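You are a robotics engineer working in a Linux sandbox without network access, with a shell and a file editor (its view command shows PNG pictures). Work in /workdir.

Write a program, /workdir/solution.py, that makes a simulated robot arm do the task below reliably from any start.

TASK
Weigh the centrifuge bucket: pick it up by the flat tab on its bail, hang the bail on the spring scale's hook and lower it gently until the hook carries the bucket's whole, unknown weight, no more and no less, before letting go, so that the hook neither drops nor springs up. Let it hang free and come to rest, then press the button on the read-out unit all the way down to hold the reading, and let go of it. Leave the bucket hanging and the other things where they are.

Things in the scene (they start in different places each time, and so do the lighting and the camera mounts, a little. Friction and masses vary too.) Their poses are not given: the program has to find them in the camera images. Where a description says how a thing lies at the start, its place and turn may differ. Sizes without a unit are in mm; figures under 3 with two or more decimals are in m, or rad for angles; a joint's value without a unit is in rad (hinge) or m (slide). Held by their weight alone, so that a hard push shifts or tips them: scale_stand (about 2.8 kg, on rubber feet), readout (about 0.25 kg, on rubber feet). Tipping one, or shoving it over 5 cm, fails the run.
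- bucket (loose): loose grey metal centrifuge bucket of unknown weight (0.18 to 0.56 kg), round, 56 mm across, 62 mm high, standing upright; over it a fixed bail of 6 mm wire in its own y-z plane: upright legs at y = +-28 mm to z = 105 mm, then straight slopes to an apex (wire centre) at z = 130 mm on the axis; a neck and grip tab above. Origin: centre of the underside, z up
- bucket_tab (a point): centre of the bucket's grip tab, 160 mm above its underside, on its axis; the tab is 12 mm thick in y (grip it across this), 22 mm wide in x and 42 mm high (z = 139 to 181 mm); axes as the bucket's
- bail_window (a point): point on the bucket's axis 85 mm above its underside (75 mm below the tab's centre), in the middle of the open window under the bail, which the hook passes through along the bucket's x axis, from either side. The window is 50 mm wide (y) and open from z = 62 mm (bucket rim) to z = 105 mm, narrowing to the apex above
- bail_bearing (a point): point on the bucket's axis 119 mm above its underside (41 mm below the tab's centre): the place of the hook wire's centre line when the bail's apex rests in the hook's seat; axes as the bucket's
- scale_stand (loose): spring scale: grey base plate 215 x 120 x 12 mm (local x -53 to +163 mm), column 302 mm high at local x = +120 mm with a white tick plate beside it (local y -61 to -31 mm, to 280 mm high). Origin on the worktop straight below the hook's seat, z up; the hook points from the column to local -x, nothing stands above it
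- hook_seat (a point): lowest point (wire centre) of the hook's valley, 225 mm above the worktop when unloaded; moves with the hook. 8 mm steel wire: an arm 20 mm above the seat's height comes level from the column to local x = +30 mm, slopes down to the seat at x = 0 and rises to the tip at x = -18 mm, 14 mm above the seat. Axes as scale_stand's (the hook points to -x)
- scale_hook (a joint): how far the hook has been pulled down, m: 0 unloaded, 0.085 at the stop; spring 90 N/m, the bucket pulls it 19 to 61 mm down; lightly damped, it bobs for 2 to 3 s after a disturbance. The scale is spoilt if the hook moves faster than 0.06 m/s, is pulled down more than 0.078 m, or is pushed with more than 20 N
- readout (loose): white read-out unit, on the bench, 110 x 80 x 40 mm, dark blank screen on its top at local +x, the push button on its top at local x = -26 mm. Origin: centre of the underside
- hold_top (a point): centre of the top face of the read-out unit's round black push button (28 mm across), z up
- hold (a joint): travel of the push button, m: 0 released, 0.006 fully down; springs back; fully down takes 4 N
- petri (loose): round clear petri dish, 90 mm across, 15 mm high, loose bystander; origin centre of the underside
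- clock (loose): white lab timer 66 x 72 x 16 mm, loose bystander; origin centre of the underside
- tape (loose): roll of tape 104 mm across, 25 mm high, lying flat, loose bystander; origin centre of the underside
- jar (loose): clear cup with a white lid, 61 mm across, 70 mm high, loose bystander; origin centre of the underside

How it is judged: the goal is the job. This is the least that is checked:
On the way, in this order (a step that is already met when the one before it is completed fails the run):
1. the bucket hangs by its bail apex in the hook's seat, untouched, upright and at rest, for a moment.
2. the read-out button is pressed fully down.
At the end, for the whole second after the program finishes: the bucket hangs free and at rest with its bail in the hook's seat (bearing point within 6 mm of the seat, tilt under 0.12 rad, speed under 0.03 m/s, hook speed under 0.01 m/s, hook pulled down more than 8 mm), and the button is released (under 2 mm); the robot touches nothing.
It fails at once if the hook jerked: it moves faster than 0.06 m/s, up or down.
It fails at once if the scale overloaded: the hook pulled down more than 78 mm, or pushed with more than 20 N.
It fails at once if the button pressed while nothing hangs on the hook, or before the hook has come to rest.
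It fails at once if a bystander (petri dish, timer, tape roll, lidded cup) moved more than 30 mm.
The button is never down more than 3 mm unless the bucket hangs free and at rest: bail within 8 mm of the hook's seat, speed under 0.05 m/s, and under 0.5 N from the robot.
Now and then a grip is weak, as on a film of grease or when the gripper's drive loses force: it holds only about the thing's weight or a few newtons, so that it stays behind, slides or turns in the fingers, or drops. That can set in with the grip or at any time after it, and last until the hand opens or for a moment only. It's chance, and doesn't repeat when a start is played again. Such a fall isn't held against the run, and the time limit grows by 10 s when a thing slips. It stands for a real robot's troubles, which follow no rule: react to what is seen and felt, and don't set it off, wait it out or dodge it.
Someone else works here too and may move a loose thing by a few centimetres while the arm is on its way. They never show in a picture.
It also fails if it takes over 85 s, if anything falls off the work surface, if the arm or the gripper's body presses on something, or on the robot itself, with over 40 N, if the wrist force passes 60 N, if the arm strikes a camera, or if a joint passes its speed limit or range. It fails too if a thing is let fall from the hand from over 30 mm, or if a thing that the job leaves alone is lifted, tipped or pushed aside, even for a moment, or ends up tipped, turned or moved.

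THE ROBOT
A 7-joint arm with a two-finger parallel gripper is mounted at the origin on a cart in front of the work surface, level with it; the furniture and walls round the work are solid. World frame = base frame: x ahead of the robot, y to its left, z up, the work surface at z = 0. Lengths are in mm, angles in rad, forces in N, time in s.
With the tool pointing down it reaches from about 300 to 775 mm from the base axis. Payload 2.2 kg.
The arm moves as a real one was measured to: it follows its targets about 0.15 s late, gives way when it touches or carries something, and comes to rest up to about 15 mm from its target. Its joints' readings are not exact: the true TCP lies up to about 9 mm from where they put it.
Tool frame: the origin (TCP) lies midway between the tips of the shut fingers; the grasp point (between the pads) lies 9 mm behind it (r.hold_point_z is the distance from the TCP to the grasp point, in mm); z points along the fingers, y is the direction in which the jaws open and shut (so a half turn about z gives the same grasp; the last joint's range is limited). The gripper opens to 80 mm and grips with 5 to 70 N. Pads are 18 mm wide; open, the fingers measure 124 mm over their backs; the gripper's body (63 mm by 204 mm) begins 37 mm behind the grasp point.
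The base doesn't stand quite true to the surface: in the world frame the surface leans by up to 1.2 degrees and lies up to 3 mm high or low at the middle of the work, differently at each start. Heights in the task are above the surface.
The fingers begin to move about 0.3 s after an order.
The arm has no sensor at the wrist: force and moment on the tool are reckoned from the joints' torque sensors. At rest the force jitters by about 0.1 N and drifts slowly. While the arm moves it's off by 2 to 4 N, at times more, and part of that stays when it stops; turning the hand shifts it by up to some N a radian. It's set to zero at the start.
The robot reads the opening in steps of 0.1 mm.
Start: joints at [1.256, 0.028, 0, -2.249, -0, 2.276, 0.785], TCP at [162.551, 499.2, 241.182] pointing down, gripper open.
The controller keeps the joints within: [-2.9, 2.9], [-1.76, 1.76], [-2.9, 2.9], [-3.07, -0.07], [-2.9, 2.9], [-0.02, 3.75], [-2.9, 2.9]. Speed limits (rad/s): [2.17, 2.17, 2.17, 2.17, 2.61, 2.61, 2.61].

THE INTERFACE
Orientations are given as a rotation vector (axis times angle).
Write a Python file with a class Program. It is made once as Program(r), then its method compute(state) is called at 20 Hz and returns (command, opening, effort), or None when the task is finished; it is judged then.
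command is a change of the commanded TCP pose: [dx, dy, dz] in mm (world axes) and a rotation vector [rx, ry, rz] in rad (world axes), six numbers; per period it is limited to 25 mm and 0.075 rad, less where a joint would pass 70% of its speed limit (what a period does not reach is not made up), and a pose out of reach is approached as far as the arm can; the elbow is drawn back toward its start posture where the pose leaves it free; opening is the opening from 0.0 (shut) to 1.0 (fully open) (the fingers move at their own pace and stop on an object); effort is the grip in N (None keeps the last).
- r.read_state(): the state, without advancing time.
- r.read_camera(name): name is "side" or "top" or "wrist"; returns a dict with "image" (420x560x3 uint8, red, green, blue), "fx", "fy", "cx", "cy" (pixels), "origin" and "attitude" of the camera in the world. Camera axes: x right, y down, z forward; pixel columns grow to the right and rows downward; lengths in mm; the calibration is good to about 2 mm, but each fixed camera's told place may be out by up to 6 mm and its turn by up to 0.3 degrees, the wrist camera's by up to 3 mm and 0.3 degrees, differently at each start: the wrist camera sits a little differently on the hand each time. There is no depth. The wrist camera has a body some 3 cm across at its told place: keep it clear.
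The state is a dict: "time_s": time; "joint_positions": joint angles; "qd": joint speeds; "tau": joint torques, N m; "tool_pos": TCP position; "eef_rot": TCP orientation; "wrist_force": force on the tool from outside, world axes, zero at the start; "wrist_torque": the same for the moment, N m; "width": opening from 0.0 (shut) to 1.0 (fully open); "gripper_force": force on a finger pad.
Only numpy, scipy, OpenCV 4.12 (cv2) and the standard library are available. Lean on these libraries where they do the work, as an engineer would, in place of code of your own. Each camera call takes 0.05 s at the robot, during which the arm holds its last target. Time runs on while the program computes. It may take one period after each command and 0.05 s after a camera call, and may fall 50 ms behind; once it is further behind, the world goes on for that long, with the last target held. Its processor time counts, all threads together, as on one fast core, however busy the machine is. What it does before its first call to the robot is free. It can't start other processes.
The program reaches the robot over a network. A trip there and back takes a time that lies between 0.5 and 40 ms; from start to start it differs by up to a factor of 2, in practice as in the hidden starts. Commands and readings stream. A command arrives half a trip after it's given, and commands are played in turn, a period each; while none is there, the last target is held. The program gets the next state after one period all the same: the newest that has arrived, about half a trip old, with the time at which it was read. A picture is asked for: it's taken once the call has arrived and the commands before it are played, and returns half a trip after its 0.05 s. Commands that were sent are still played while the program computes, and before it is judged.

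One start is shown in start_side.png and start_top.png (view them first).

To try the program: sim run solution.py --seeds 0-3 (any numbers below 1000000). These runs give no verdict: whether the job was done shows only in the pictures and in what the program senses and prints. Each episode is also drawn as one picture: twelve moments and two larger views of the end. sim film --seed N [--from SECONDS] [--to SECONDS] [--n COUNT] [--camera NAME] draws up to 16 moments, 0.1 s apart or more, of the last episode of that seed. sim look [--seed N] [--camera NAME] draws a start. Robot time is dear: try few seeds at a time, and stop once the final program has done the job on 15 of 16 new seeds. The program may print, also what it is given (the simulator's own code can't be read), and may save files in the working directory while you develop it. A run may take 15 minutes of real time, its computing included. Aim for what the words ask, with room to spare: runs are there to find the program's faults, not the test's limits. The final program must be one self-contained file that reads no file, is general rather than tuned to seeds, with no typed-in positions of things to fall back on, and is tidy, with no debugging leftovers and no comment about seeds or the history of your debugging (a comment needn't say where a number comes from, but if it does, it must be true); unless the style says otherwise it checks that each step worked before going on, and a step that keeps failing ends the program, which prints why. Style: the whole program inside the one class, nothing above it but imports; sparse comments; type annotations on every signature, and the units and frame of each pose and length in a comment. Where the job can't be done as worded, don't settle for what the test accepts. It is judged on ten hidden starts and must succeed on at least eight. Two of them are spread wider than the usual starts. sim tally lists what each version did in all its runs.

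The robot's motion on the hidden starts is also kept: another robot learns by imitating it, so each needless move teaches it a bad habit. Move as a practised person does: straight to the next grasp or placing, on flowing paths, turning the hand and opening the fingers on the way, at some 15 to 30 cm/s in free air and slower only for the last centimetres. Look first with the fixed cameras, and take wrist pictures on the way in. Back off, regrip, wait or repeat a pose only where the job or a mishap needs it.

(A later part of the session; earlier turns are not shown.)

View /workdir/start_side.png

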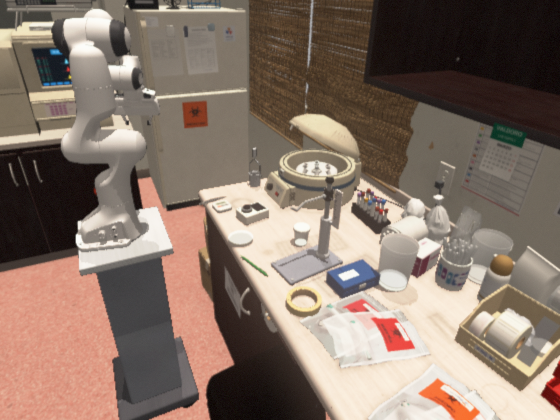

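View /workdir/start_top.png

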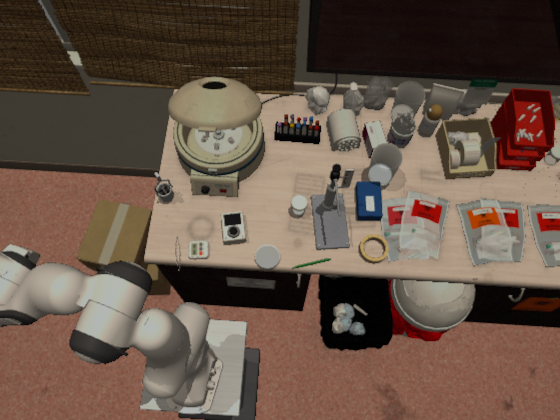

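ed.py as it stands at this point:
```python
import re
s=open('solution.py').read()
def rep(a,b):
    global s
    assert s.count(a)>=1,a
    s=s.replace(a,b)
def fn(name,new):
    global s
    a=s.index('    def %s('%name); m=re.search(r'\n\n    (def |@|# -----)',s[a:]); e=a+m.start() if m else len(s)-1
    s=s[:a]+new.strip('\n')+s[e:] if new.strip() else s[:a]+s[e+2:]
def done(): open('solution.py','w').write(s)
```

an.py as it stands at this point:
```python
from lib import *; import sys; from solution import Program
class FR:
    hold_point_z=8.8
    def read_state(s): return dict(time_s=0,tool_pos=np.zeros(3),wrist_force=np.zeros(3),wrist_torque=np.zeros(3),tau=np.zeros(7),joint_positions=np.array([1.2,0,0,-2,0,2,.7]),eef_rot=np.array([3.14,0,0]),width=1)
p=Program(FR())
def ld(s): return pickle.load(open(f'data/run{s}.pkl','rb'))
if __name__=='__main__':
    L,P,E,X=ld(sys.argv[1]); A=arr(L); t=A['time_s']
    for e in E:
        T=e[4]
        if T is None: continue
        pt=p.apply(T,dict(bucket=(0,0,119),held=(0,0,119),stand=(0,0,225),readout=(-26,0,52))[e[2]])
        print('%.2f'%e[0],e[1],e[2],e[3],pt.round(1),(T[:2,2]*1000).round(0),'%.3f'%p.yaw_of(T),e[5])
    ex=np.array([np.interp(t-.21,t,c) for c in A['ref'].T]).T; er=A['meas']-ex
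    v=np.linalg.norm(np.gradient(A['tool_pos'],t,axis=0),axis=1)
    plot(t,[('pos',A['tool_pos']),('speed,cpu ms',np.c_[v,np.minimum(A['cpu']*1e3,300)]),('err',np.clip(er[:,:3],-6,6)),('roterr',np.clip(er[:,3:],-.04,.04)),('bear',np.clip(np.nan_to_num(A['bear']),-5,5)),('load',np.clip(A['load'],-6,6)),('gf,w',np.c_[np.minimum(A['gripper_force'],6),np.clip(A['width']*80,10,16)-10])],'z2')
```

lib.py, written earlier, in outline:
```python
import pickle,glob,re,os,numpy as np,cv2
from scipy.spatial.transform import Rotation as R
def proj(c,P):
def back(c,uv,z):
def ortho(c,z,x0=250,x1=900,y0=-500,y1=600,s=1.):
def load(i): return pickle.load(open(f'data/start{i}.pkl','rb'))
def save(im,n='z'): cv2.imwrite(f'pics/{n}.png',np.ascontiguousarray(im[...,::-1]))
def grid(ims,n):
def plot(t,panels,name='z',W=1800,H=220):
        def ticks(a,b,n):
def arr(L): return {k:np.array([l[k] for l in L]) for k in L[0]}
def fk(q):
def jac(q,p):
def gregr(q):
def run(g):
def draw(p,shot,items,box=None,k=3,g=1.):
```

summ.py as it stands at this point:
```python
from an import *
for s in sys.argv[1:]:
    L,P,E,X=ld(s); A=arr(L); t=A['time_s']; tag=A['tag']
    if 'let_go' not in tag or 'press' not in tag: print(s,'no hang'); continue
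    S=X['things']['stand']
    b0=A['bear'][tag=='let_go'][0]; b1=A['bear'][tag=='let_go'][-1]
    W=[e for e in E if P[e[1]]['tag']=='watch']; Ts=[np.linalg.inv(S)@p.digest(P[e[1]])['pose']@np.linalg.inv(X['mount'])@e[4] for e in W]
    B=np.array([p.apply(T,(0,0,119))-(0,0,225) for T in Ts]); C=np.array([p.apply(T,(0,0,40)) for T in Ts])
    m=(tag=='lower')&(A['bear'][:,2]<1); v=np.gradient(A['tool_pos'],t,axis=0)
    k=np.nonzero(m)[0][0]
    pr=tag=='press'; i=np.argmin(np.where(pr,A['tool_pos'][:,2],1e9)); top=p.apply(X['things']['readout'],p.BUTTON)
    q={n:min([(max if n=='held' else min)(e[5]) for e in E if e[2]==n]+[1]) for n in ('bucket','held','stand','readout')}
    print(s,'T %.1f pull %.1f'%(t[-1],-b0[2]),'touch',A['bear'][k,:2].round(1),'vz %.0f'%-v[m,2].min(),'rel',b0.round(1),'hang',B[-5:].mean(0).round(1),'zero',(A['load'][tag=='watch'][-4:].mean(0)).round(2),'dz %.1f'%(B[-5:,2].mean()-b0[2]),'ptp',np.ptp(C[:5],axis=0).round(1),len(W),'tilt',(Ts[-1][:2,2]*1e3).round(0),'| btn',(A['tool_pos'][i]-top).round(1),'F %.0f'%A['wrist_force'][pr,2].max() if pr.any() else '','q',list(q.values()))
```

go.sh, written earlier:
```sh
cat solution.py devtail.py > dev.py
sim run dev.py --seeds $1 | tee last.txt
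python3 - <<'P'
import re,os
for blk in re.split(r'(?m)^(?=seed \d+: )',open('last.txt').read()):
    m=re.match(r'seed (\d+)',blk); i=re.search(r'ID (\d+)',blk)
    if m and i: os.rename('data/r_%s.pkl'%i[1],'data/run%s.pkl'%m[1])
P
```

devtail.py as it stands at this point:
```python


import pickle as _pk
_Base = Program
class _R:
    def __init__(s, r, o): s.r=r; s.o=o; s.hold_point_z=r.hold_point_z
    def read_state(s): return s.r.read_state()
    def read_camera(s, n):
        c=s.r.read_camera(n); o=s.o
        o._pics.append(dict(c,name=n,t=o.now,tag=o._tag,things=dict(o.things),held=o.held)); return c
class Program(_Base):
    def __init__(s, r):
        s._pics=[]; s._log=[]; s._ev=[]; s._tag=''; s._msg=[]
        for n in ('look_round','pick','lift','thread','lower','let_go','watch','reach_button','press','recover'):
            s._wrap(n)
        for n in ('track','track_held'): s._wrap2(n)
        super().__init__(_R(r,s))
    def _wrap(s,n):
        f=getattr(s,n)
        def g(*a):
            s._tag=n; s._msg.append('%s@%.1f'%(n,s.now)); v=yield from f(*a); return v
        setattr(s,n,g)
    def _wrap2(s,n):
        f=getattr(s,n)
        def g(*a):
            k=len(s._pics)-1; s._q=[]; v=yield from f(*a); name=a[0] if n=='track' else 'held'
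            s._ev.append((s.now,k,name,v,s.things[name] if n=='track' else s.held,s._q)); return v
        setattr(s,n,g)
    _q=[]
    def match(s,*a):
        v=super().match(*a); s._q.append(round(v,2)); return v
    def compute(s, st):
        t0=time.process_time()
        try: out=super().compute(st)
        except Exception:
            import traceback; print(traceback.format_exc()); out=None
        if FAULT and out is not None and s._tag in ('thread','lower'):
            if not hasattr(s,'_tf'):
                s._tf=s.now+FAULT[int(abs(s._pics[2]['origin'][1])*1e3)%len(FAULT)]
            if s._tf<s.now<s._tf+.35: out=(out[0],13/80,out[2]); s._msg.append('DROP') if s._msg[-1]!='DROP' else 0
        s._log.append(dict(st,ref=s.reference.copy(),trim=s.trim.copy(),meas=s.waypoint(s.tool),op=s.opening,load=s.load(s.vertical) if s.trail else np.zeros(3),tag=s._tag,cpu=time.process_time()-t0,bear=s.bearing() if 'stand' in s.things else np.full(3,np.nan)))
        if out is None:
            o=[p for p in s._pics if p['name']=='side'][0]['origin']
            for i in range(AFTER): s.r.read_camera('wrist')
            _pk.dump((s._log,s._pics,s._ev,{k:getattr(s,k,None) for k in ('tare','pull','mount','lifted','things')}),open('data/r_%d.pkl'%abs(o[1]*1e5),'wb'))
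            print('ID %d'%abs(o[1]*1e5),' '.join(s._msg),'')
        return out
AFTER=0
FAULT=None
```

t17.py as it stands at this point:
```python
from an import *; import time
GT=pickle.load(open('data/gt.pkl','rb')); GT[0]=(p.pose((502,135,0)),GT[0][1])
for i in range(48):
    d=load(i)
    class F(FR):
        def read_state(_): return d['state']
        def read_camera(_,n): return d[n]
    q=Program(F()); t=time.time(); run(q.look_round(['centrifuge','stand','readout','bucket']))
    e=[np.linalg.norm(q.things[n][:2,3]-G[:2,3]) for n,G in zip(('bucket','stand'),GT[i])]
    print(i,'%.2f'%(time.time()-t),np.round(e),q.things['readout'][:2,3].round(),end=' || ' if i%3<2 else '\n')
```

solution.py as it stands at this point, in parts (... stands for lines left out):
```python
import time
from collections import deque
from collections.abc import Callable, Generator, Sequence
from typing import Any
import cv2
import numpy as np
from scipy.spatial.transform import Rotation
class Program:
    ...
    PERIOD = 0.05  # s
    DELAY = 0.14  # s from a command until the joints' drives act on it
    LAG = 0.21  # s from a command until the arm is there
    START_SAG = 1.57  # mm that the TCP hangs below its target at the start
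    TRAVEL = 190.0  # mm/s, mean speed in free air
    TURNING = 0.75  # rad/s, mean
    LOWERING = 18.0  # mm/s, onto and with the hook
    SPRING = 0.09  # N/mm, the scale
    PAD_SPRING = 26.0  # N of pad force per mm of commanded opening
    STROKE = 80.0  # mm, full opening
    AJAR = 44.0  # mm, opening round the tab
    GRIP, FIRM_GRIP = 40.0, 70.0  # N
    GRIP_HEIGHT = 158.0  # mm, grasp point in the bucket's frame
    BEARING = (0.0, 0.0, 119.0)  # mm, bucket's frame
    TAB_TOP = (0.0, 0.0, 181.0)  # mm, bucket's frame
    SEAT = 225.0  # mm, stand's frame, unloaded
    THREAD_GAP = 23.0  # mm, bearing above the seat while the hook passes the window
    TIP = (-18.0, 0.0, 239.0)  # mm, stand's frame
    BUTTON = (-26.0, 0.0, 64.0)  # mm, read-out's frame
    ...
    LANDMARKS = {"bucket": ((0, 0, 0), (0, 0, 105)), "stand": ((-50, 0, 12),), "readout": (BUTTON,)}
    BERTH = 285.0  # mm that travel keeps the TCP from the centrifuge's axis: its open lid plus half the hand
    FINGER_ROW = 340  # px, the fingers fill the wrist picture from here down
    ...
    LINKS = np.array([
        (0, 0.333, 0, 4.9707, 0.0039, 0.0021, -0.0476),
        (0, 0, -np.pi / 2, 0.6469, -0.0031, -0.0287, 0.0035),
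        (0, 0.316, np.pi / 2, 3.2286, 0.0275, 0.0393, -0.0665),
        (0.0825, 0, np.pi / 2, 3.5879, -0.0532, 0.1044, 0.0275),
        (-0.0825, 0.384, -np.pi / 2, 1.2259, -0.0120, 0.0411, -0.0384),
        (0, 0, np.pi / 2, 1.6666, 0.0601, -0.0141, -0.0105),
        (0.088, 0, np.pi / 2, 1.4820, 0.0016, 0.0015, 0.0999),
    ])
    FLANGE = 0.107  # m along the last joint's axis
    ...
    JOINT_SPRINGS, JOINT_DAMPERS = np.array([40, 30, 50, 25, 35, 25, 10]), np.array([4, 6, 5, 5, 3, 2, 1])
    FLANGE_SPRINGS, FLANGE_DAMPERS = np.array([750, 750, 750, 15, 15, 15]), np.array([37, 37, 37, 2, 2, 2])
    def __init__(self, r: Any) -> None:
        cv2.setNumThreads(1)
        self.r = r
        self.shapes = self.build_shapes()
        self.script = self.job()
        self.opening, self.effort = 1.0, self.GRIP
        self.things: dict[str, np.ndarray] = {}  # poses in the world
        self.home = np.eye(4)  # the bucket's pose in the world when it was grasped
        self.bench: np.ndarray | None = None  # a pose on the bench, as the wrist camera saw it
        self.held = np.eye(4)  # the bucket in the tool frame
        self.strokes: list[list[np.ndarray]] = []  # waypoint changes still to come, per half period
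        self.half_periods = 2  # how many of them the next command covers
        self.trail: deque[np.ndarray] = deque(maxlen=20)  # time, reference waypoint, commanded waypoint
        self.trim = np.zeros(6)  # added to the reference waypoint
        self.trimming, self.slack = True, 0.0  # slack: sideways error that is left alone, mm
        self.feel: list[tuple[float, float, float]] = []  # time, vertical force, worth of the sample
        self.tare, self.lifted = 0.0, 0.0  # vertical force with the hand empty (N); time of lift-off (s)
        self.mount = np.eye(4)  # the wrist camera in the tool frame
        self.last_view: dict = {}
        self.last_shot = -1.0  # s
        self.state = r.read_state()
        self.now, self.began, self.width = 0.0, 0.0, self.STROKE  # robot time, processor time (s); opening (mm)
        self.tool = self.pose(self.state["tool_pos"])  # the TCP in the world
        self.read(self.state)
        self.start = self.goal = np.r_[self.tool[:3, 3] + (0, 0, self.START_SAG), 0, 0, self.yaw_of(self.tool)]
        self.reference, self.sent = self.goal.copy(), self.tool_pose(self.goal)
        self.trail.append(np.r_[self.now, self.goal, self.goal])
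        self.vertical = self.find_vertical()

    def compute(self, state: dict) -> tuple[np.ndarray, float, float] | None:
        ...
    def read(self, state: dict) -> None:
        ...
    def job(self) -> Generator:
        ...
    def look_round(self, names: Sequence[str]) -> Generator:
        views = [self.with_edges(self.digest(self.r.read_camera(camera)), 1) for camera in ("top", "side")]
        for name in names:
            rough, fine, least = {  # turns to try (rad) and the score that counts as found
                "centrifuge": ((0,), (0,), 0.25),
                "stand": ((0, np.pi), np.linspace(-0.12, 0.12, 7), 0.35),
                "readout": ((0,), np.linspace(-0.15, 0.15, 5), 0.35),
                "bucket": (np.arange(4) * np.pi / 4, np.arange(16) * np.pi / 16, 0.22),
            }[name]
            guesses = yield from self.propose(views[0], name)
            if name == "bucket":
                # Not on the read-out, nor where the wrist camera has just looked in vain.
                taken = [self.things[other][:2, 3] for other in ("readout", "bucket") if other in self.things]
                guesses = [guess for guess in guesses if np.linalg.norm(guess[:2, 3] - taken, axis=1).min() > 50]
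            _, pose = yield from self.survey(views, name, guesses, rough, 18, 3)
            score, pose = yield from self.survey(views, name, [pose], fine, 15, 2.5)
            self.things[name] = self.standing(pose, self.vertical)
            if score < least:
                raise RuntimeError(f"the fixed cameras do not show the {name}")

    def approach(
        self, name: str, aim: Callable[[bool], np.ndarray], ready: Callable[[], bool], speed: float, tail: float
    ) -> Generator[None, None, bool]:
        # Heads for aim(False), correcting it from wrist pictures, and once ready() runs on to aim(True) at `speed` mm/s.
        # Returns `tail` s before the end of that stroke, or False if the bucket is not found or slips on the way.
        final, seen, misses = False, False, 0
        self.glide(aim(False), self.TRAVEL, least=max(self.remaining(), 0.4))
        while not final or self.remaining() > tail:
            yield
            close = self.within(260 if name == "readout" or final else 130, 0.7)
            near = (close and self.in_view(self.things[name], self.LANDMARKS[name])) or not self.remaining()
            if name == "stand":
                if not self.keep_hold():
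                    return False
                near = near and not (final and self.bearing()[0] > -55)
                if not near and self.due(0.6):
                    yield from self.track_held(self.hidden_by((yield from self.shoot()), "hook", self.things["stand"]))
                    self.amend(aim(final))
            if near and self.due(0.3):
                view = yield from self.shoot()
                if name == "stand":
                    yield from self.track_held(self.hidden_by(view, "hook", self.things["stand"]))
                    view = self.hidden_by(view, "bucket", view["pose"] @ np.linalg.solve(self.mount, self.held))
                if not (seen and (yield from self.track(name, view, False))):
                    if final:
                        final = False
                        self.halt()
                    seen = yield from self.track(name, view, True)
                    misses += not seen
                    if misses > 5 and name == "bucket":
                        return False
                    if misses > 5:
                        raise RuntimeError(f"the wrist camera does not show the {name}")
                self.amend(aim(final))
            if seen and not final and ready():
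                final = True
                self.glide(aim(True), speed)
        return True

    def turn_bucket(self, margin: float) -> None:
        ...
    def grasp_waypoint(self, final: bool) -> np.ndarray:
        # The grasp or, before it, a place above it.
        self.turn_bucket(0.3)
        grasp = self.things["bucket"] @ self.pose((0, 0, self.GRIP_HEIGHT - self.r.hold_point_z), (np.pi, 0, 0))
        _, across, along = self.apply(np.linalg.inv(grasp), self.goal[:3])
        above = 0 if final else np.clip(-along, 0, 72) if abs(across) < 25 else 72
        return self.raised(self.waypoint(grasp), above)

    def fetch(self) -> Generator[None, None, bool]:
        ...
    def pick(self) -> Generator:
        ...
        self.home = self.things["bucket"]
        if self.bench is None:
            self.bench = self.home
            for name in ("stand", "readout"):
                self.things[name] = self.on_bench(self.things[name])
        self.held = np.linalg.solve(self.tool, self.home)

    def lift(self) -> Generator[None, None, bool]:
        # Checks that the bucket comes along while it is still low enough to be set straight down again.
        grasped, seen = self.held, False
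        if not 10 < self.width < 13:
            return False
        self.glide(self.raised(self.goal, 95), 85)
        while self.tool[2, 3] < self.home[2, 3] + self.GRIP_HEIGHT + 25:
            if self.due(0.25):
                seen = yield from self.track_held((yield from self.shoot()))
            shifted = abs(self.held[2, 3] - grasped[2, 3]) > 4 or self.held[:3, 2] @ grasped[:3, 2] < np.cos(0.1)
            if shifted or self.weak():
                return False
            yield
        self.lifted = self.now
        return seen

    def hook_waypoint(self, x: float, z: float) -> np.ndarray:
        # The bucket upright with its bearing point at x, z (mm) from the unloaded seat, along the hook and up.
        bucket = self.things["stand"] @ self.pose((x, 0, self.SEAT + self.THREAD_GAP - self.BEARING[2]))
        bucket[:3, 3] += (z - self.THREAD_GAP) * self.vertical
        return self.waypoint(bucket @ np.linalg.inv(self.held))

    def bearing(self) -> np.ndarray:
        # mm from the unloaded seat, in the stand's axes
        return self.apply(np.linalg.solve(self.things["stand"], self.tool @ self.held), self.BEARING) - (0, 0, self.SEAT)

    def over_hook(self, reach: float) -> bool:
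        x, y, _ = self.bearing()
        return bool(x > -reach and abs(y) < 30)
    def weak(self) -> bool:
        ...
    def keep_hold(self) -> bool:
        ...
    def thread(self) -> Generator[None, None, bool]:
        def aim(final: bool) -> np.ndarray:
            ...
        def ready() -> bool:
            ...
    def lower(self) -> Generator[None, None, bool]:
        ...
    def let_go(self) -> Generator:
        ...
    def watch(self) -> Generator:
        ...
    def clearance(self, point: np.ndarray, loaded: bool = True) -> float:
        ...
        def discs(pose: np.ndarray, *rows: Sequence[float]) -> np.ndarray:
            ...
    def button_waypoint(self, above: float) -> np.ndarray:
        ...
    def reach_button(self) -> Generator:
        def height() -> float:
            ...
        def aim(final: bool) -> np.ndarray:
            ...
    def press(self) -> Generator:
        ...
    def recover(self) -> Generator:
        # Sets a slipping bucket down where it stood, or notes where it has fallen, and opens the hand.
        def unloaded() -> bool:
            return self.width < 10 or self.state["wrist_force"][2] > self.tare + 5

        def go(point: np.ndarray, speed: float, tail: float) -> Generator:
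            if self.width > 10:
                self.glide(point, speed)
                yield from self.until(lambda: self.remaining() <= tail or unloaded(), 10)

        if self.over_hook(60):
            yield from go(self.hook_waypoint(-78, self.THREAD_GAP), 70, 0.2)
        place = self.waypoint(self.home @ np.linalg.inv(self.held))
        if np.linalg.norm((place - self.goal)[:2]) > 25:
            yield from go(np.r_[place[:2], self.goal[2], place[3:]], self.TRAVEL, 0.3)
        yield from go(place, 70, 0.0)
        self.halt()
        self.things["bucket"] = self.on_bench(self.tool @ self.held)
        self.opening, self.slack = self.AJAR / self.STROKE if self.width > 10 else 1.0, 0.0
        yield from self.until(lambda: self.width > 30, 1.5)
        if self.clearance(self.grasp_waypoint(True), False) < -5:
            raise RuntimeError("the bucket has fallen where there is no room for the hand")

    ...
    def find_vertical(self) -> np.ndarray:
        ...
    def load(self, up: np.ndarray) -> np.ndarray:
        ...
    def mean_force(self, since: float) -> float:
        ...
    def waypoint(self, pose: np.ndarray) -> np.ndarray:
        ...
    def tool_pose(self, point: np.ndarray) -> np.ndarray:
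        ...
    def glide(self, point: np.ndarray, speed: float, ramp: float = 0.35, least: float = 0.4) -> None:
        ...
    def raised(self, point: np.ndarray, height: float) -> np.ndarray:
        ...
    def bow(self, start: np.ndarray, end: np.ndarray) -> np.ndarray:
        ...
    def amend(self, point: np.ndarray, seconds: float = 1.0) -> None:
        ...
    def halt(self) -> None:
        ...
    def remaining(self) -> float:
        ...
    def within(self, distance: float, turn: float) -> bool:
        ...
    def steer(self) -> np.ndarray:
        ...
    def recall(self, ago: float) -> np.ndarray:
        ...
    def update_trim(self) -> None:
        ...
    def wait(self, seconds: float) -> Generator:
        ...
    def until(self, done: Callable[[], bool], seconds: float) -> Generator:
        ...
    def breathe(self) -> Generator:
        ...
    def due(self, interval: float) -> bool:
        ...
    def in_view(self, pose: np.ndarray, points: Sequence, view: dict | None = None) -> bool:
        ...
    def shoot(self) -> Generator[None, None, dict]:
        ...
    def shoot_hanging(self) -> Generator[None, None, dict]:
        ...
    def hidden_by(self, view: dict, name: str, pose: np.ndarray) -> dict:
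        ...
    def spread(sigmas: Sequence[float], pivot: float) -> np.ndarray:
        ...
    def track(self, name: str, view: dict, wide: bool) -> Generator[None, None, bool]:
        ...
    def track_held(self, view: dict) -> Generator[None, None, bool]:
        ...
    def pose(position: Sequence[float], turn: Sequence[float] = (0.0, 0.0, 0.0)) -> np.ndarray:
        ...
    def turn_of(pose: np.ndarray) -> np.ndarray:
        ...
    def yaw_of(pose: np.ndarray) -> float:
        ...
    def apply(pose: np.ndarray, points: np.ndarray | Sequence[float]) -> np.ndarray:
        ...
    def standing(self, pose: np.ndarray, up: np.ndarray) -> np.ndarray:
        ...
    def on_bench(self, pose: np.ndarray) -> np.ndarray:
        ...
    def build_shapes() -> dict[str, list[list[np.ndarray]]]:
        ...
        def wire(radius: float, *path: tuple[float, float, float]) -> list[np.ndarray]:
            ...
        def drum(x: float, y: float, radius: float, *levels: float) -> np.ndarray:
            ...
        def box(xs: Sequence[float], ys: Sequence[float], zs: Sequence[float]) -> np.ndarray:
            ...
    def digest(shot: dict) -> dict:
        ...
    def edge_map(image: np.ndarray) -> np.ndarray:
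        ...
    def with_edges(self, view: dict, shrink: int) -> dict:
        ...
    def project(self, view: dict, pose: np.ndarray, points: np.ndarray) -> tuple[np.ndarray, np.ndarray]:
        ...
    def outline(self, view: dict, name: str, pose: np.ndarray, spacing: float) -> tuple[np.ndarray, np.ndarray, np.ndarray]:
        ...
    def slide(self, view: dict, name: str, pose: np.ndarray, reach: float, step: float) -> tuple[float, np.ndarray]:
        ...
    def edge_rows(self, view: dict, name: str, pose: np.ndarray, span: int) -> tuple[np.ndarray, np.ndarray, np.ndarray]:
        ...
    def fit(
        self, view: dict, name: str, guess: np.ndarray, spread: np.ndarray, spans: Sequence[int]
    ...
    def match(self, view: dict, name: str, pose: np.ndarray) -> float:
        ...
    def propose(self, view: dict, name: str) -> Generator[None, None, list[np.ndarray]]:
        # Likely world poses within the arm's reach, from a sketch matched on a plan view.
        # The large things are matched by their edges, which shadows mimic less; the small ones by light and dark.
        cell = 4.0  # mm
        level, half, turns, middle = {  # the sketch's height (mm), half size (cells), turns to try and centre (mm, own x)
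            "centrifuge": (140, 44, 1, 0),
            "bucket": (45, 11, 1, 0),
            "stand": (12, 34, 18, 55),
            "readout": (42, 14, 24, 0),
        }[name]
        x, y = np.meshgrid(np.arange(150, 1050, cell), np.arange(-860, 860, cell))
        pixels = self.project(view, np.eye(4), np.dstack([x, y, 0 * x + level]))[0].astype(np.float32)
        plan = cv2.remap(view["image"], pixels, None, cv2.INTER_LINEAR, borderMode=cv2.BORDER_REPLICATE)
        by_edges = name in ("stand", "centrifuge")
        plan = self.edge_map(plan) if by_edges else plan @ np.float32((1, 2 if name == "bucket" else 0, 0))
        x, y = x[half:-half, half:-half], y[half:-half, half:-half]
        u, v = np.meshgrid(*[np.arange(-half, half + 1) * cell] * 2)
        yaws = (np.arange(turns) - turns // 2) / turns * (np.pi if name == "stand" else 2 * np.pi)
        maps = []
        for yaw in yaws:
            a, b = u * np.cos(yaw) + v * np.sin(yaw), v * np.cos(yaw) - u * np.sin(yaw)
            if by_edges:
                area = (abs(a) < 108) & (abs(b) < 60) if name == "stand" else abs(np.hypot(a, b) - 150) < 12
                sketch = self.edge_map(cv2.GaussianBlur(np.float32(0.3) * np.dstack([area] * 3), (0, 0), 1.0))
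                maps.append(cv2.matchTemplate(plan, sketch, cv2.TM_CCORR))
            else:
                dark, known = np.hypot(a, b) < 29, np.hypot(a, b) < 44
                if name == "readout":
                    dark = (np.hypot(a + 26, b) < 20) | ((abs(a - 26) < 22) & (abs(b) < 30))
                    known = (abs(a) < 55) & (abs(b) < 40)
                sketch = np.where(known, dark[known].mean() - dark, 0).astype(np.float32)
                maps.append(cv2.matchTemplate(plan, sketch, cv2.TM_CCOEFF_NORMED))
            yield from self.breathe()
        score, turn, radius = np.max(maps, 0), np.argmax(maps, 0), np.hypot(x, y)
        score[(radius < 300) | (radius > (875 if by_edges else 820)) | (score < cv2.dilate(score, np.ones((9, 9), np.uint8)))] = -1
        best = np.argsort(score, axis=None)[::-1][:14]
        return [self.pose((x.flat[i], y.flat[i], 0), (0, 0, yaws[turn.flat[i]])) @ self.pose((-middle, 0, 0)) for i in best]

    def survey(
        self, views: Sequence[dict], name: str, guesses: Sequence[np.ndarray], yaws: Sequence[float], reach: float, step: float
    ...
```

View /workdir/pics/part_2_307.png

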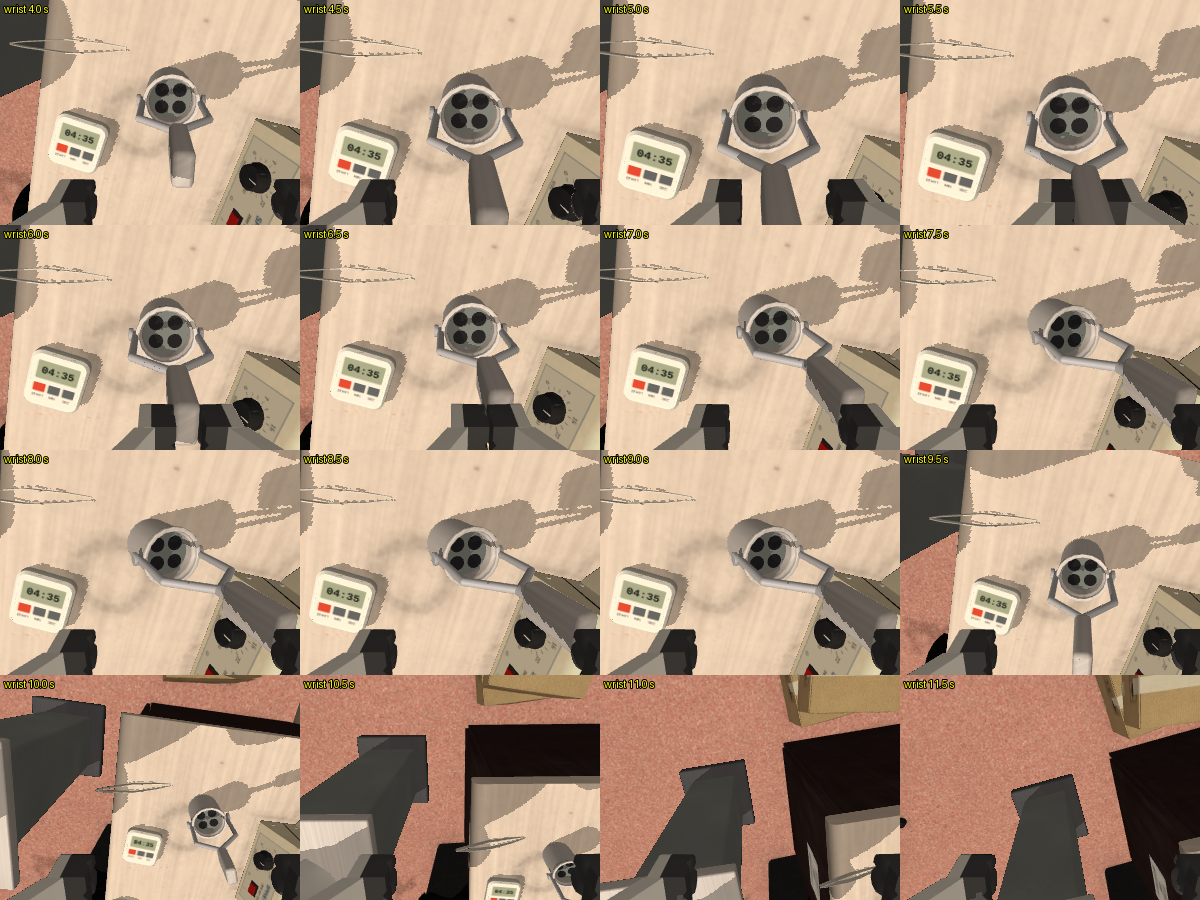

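```bash
cd /workdir && cat > e10.py <<'E'
from ed import *
fn('lift','''
    def lift(self) -> Generator[None, None, bool]:
        # Starts slowly, until a picture shows the bucket coming along, so that a tab left behind is still between the pads.
        if not 10 < self.width < 13:
            return False
        low, top, grasped = self.tool[2, 3], self.raised(self.goal, 95), None
        self.glide(self.raised(self.goal, 25), 32, 0.2)
        slow, end = True, self.now + 2.5
        while slow or self.tool[2, 3] < low + 34:
            if self.weak() or self.now > end:
                return False
            rise = self.tool[2, 3] - low
            if (grasped is None or rise > 4) and self.due(0.15 if slow else 0.25):
                if (yield from self.track_held((yield from self.shoot()))):
                    grasped = self.held if grasped is None else grasped
                    if abs(self.held[2, 3] - grasped[2, 3]) > 2.5 or self.held[:3, 2] @ grasped[:3, 2] < np.cos(0.1):
                        return False
                    if slow and rise > 4:
                        slow = False
                        self.glide(top, 90)
            yield
        self.lifted = self.now
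        return True
''')
rep('''        if self.over_hook(60):
''','''        yield from self.wait(self.remaining() + self.LAG)
        if self.width > 10:
            yield from self.track_held((yield from self.shoot()))
        if self.over_hook(60):
''')
rep('''        self.opening, self.slack = self.AJAR''','''        overlap = self.apply(self.things["bucket"], self.TAB_TOP)[2] + 20 - self.goal[2]  # mm
        if self.width < 10 and overlap > 0:
            self.glide(self.raised(self.goal, overlap), 70)
            yield from self.wait(self.remaining())
        self.opening, self.slack = self.AJAR''')
rep("or notes where it has fallen, and opens the hand.","or notes where it has fallen, and opens the hand clear of the tab.")
rep("final, seen, misses = False, False, 0","final, seen, self.misses = False, False, 0")
rep('''                    misses += not seen
                    if misses > 5 and name == "bucket":
                        return False
                    if misses > 5:
''','''                    self.misses += not seen
                    if self.misses > 7 and name == "bucket":
                        return False
                    if self.misses > 7:
''')
rep("if abs(across) < 25 else 72","if abs(across) < 25 and self.misses < 2 else 72")
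rep("        # The grasp or, before it, a place above it.\n","        # The grasp or, before it, a place above it. A hand already round the tab stays low, if it sees the bucket.\n")
rep('''        self.last_shot = -1.0  # s
''','''        self.last_shot = -1.0  # s
        self.misses = 0  # wrist pictures of this approach that did not show the thing
''')
rep("np.arange(16) * np.pi / 16, 0.22)","np.arange(16) * np.pi / 16, 0.28)")
rep('''        score[(radius < 300) | (radius > (875 if by_edges else 820)) | (score < cv2.dilate(score, np.ones((9, 9), np.uint8)))] = -1
''','''        peak = score >= cv2.dilate(score, np.ones((9, 9), np.uint8))
        score[~peak | (radius < 300) | (radius > (875 if by_edges else 820))] = -1
''')
done()
E
python3 e10.py; python3 - <<'E'
s=open('/workdir/devtail.py').read()
s=s.replace("        try: out=super().compute(st)","""        real=st['gripper_force']
        if GREASE and not hasattr(s,'_g'): s._g=0
        if GREASE and s._g==1 and st['width']*80<13 and st['width']*80>10: st=dict(st,gripper_force=40.)
        try: out=super().compute(st)""")
s=s.replace("        if FAULT and out","""        if GREASE and out is not None:
            gap,when=GREASE[int(abs(s._pics[2]['origin'][1])*1e3)%len(GREASE)]
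            if s._g==0 and ((when==0 and out[1]==0) or (when and s._tag=='lift' and s.now>float(s._msg[-1].split('@')[1])+when)): s._g=1; s._msg.append('GREASE%s/%s@%.1f'%(gap,when,s.now))
            if s._g==1:
                if out[1]>.3 or (real<.01 and s.tool[2,3]>s.home[2,3]+183 and s._tag!='pick'): s._g=2
                else: out=(out[0],gap/80,out[2])
        if FAULT and out""")
s=s.replace("s._log.append(dict(st,","s._log.append(dict(st,real=real,")
s=s.replace("FAULT=None","FAULT=None\nGREASE=None")
open('/workdir/devtail.py','w').write(s)
E
sed -i 's/echo "FAULT=$2"/echo "$2"/' go.sh; python3 -c "
from an import *
A=arr(ld(207)[0]); m=A['tag']=='let_go'; print(np.c_[A['op'][m]*80,np.roll(A['gripper_force'],-7)[m]][::3].T)
import an; import lib
"; python3 - <<'E'
import os; os.chdir('/workdir')
import sys; sys.path.insert(0,'.')
from an import *
mn=[]
for i in range(48):
    d=load(i); V=[p.with_edges(p.digest(d[c]),1) for c in ('top','side')]
    T=pickle.load(open('data/gt.pkl','rb'))[i][0] if i else p.pose((502,135,0))
    mn.append(run(p.survey(V,'bucket',[T],np.arange(16)*np.pi/16,15,2.5))[0])
print(np.sort(mn)[:6])
E
```

```text
[[11.824 11.85  11.876 11.9   11.912 11.921 11.926 11.93  11.934 11.938 11.942 11.949 11.962 11.983 12.019 12.082 12.191 12.379]
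 [ 4.998  2.728  1.869  1.158  0.76   0.547  0.453  0.4    0.355  0.317  0.282  0.234  0.181  0.11   0.042  0.036  0.013  0.   ]]
[0.384 0.415 0.417 0.419 0.419 0.428]
```

```bash
cd /workdir && bash go.sh 307 "GREASE=[(11.93,0)]" | head -8; bash go.sh 308 "GREASE=[(11.885,0)]" | head -8; bash go.sh 309 "GREASE=[(11.92,0.55)]" | head -8; python3 summ.py 307 308 309; for s in 307 308 309; do python3 an.py $s | awk '$1<13 && $3!="stand"'; echo; done
```

```text
seed 307: ran (29.6 s, 0.75 s of it while the program computed)
  peaks (forces smoothed over 0.04 s; joint_speed as a share of its limit): {'wrist_N': 11.09, 'joint_speed': 0.33}
  printed:
    The bucket weighs 5.1 N and moved -0.5 mm in height when let go.
    The reading is held.
    ID 131301500 look_round@0.0 pick@0.0 GREASE11.93/0@4.5 lift@5.7 recover@6.4 pick@8.0 lift@9.4 thread@10.4 lower@14.2 let_go@19.6 watch@22.5 reach_button@23.1 press@25.6 
seed 307 drawn, picture: /workdir/pics/film_103_307.png
1 run
seed 308: ran (28.51 s, 0.58 s of it while the program computed)
  peaks (forces smoothed over 0.04 s; joint_speed as a share of its limit): {'wrist_N': 14.69, 'joint_speed': 0.52}; upsets: ['bucket was moved 21 mm at 3.5 s']
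  printed:
    The bucket weighs 3.7 N and moved -0.5 mm in height when let go.
    The reading is held.
    ID 129653912 look_round@0.0 pick@0.0 GREASE11.885/0@5.2 lift@6.4 recover@7.2 pick@8.8 lift@10.1 thread@11.1 lower@13.7 let_go@18.6 watch@21.0 reach_button@21.7 press@24.4 
seed 308 drawn, picture: /workdir/pics/film_104_308.png
1 run
seed 309: ran (24.97 s, 0.97 s of it while the program computed)
  peaks (forces smoothed over 0.04 s; joint_speed as a share of its limit): {'wrist_N': 3.62, 'joint_speed': 0.38}
  printed:
    Stopped: no upright bucket is to be seen
    ID 129342830 look_round@0.0 pick@0.0 lift@6.7 GREASE11.92/0.55@7.3 thread@7.5 recover@8.5 pick@9.5 look_round@16.7 
seed 309 drawn, picture: /workdir/pics/film_105_309.png
1 run
307 T 28.3 pull 55.9 touch [-1.3  1.1] vz 22 rel [  1.5   2.2 -55.9] hang [  1.5   2.  -56.6] zero [-0.57  0.31  0.04] dz -0.7 ptp [0.5 0.3 0.6] 5 tilt [6. 4.] | btn [ 1.  -0.8 -4.8] F 11 q [0.91, 0.93, 0.76, 0.9]
308 T 27.2 pull 40.1 touch [-1.7  1.8] vz 24 rel [ -0.2   2.4 -40.1] hang [ -0.1   2.6 -40.7] zero [-0.4   0.09 -0.06] dz -0.6 ptp [0.7 0.5 0.5] 5 tilt [6. 2.] | btn [ 0.7 -0.9 -6.7] F 14 q [0.91, 0.92, 0.88, 0.83]
309 no hang
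3.13 3 bucket False [509.1 100.2 119. ] [ 17. -15.] 1.571 [0.91]
3.55 4 bucket True [507.   84.9 126. ] [  6. -11.] 1.799 [0.97]
3.77 5 bucket True [506.7  84.9 125.9] [ 4. -9.] 1.796 [0.96]
4.13 6 bucket True [506.8  85.5 125.7] [ 8. -7.] 1.798 [0.95]
4.50 7 bucket True [506.7  86.  126. ] [ 6. -9.] 1.799 [0.97]
5.82 8 held True [ 0.5  1.8 26.9] [16.  4.] -0.005 [0.96]
6.43 9 held True [ 0.2  1.7 34.3] [10.  7.] -0.006 [0.47, 0.95]
6.90 10 held True [-0.1  3.2 61.7] [  4. -16.] -0.009 [0.3, 0.95]
8.29 11 bucket True [515.9  88.1 125.8] [ 7. -9.] 1.800 [0.94]
8.56 12 bucket True [515.8  88.1 125.7] [ 7. -9.] 1.800 [0.94]
9.68 13 held True [ 2.   1.7 26.3] [-4.  7.] -0.005 [0.34, 0.97]
9.99 14 held True [ 2.   1.8 26.4] [-4.  7.] -0.005 [0.96]
10.31 15 held True [ 2.   1.7 26.4] [-4.  7.] -0.005 [0.97]
10.98 16 held True [ 2.   1.7 26.3] [-5.  7.] -0.005 [0.97]
11.65 17 held True [ 2.   1.7 26.2] [-3.  6.] -0.004 [0.98]
12.32 18 held True [ 2.1  1.7 26.1] [-2.  6.] -0.004 [0.93]
12.68 19 held True [ 2.   1.7 26.2] [-4.  7.] -0.004 [0.95]

3.83 3 bucket False [ 442.2 -144.3  119. ] [-11.   2.] 0.589 [0.91]
4.16 4 bucket True [ 457.6 -167.2  119.2] [-20.   8.] 0.526 [0.92]
4.43 5 bucket True [ 457.7 -166.8  118.7] [-20.   9.] 0.529 [0.95]
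4.81 6 bucket True [ 458.1 -165.9  119.4] [-17.  12.] 0.522 [0.95]
5.18 7 bucket True [ 458.4 -165.3  119.5] [-17.  12.] 0.525 [0.96]
6.56 8 held True [-1.3 -2.6 28.1] [ 5. -3.] -0.002 [0.97]
7.23 9 held True [-1.9 -3.  37.6] [11.  4.] -0.001 [0.45, 0.98]
7.71 10 held True [-0.9 -2.2 56.7] [ -6. -10.] -0.001 [0.3, 0.97]
9.07 11 bucket True [ 454.8 -162.1  119.6] [-18.  12.] 0.525 [0.96]
9.30 12 bucket True [ 454.7 -162.1  119.4] [-18.  11.] 0.525 [0.97]
10.22 13 held True [ 1.  -2.6 27.7] [-11.  -4.] -0.000 [0.97]
10.75 14 held True [ 1.2 -2.7 27.5] [-11.  -5.] 0.000 [0.98]
11.08 15 held True [ 1.2 -2.7 27.5] [-10.  -6.] 0.000 [0.96]
11.72 16 held True [ 1.1 -2.6 27.7] [-11.  -5.] 0.001 [0.97]
12.10 17 held True [ 1.1 -2.6 27.8] [-12.  -5.] 0.000 [0.97]
12.48 18 held True [ 1.2 -2.6 27.7] [-12.  -6.] -0.000 [0.97]
12.87 19 held True [ 1.1 -2.5 27.7] [-12.  -6.] 0.000 [0.98]

4.47 3 bucket True [ 498.1 -124.2  122.4] [-1. -5.] 2.046 [0.96]
4.74 4 bucket True [ 498.  -123.3  122.9] [-2. -1.] 2.047 [0.97]
5.12 5 bucket True [ 498.3 -123.5  122.6] [-1.  1.] 2.046 [0.97]
5.53 6 bucket True [ 498.5 -123.1  122.5] [-1. -2.] 2.050 [0.98]
6.80 7 held True [ 1.5 -1.8 27.7] [8. 4.] 0.002 [0.97]
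7.17 8 held True [ 1.6 -1.8 27.7] [8. 4.] 0.002 [0.96]
7.49 9 held True [ 1.6 -1.8 27.7] [8. 4.] 0.002 [0.96]
8.42 10 held False [ 1.6 -1.8 27.7] [8. 4.] 0.002 [0.01, 0.04]
9.83 11 bucket False [ 483.4 -262.4  120. ] [-1. -2.] 1.375 [0.13]
10.16 12 bucket False [ 483.4 -262.4  120. ] [-1. -2.] 1.375 [0.07]
10.47 13 bucket False [ 483.4 -262.4  120. ] [-1. -2.] 1.375 [0.06]
10.84 14 bucket False [ 483.4 -262.4  120. ] [-1. -2.] 1.375 [0.06]
11.22 15 bucket False [ 483.4 -262.4  120. ] [-1. -2.] 1.375 [0.08]
11.58 16 bucket False [ 483.4 -262.4  120. ] [-1. -2.] 1.375 [0.06]
11.96 17 bucket False [ 483.4 -262.4  120. ] [-1. -2.] 1.375 [0.12]
12.32 18 bucket False [ 483.4 -262.4  120. ] [-1. -2.] 1.375 [0.07]
```

View /workdir/pics/film_105_309.png

```bash
cd /workdir && python3 -c "
from an import *
out=[]
for s,a,b in ((307,5.3,11),(309,6,10)):
    A=arr(ld(s)[0]); t=A['time_s']; m=(t>a)&(t<b)
    plot(t[m],[('z, ref z',np.c_[A['tool_pos'][m,2],A['ref'][m,2]]),('trim',A['trim'][m,:3]),('load',np.clip(A['load'][m],-8,8)),('real,width',np.c_[np.minimum(A['real'][m],14),np.minimum(A['width'][m]*80,14)])],H=200); out.append(cv2.imread('pics/z.png'))
cv2.imwrite('pics/z.png',np.vstack(out))"
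```

View /workdir/pics/z.png

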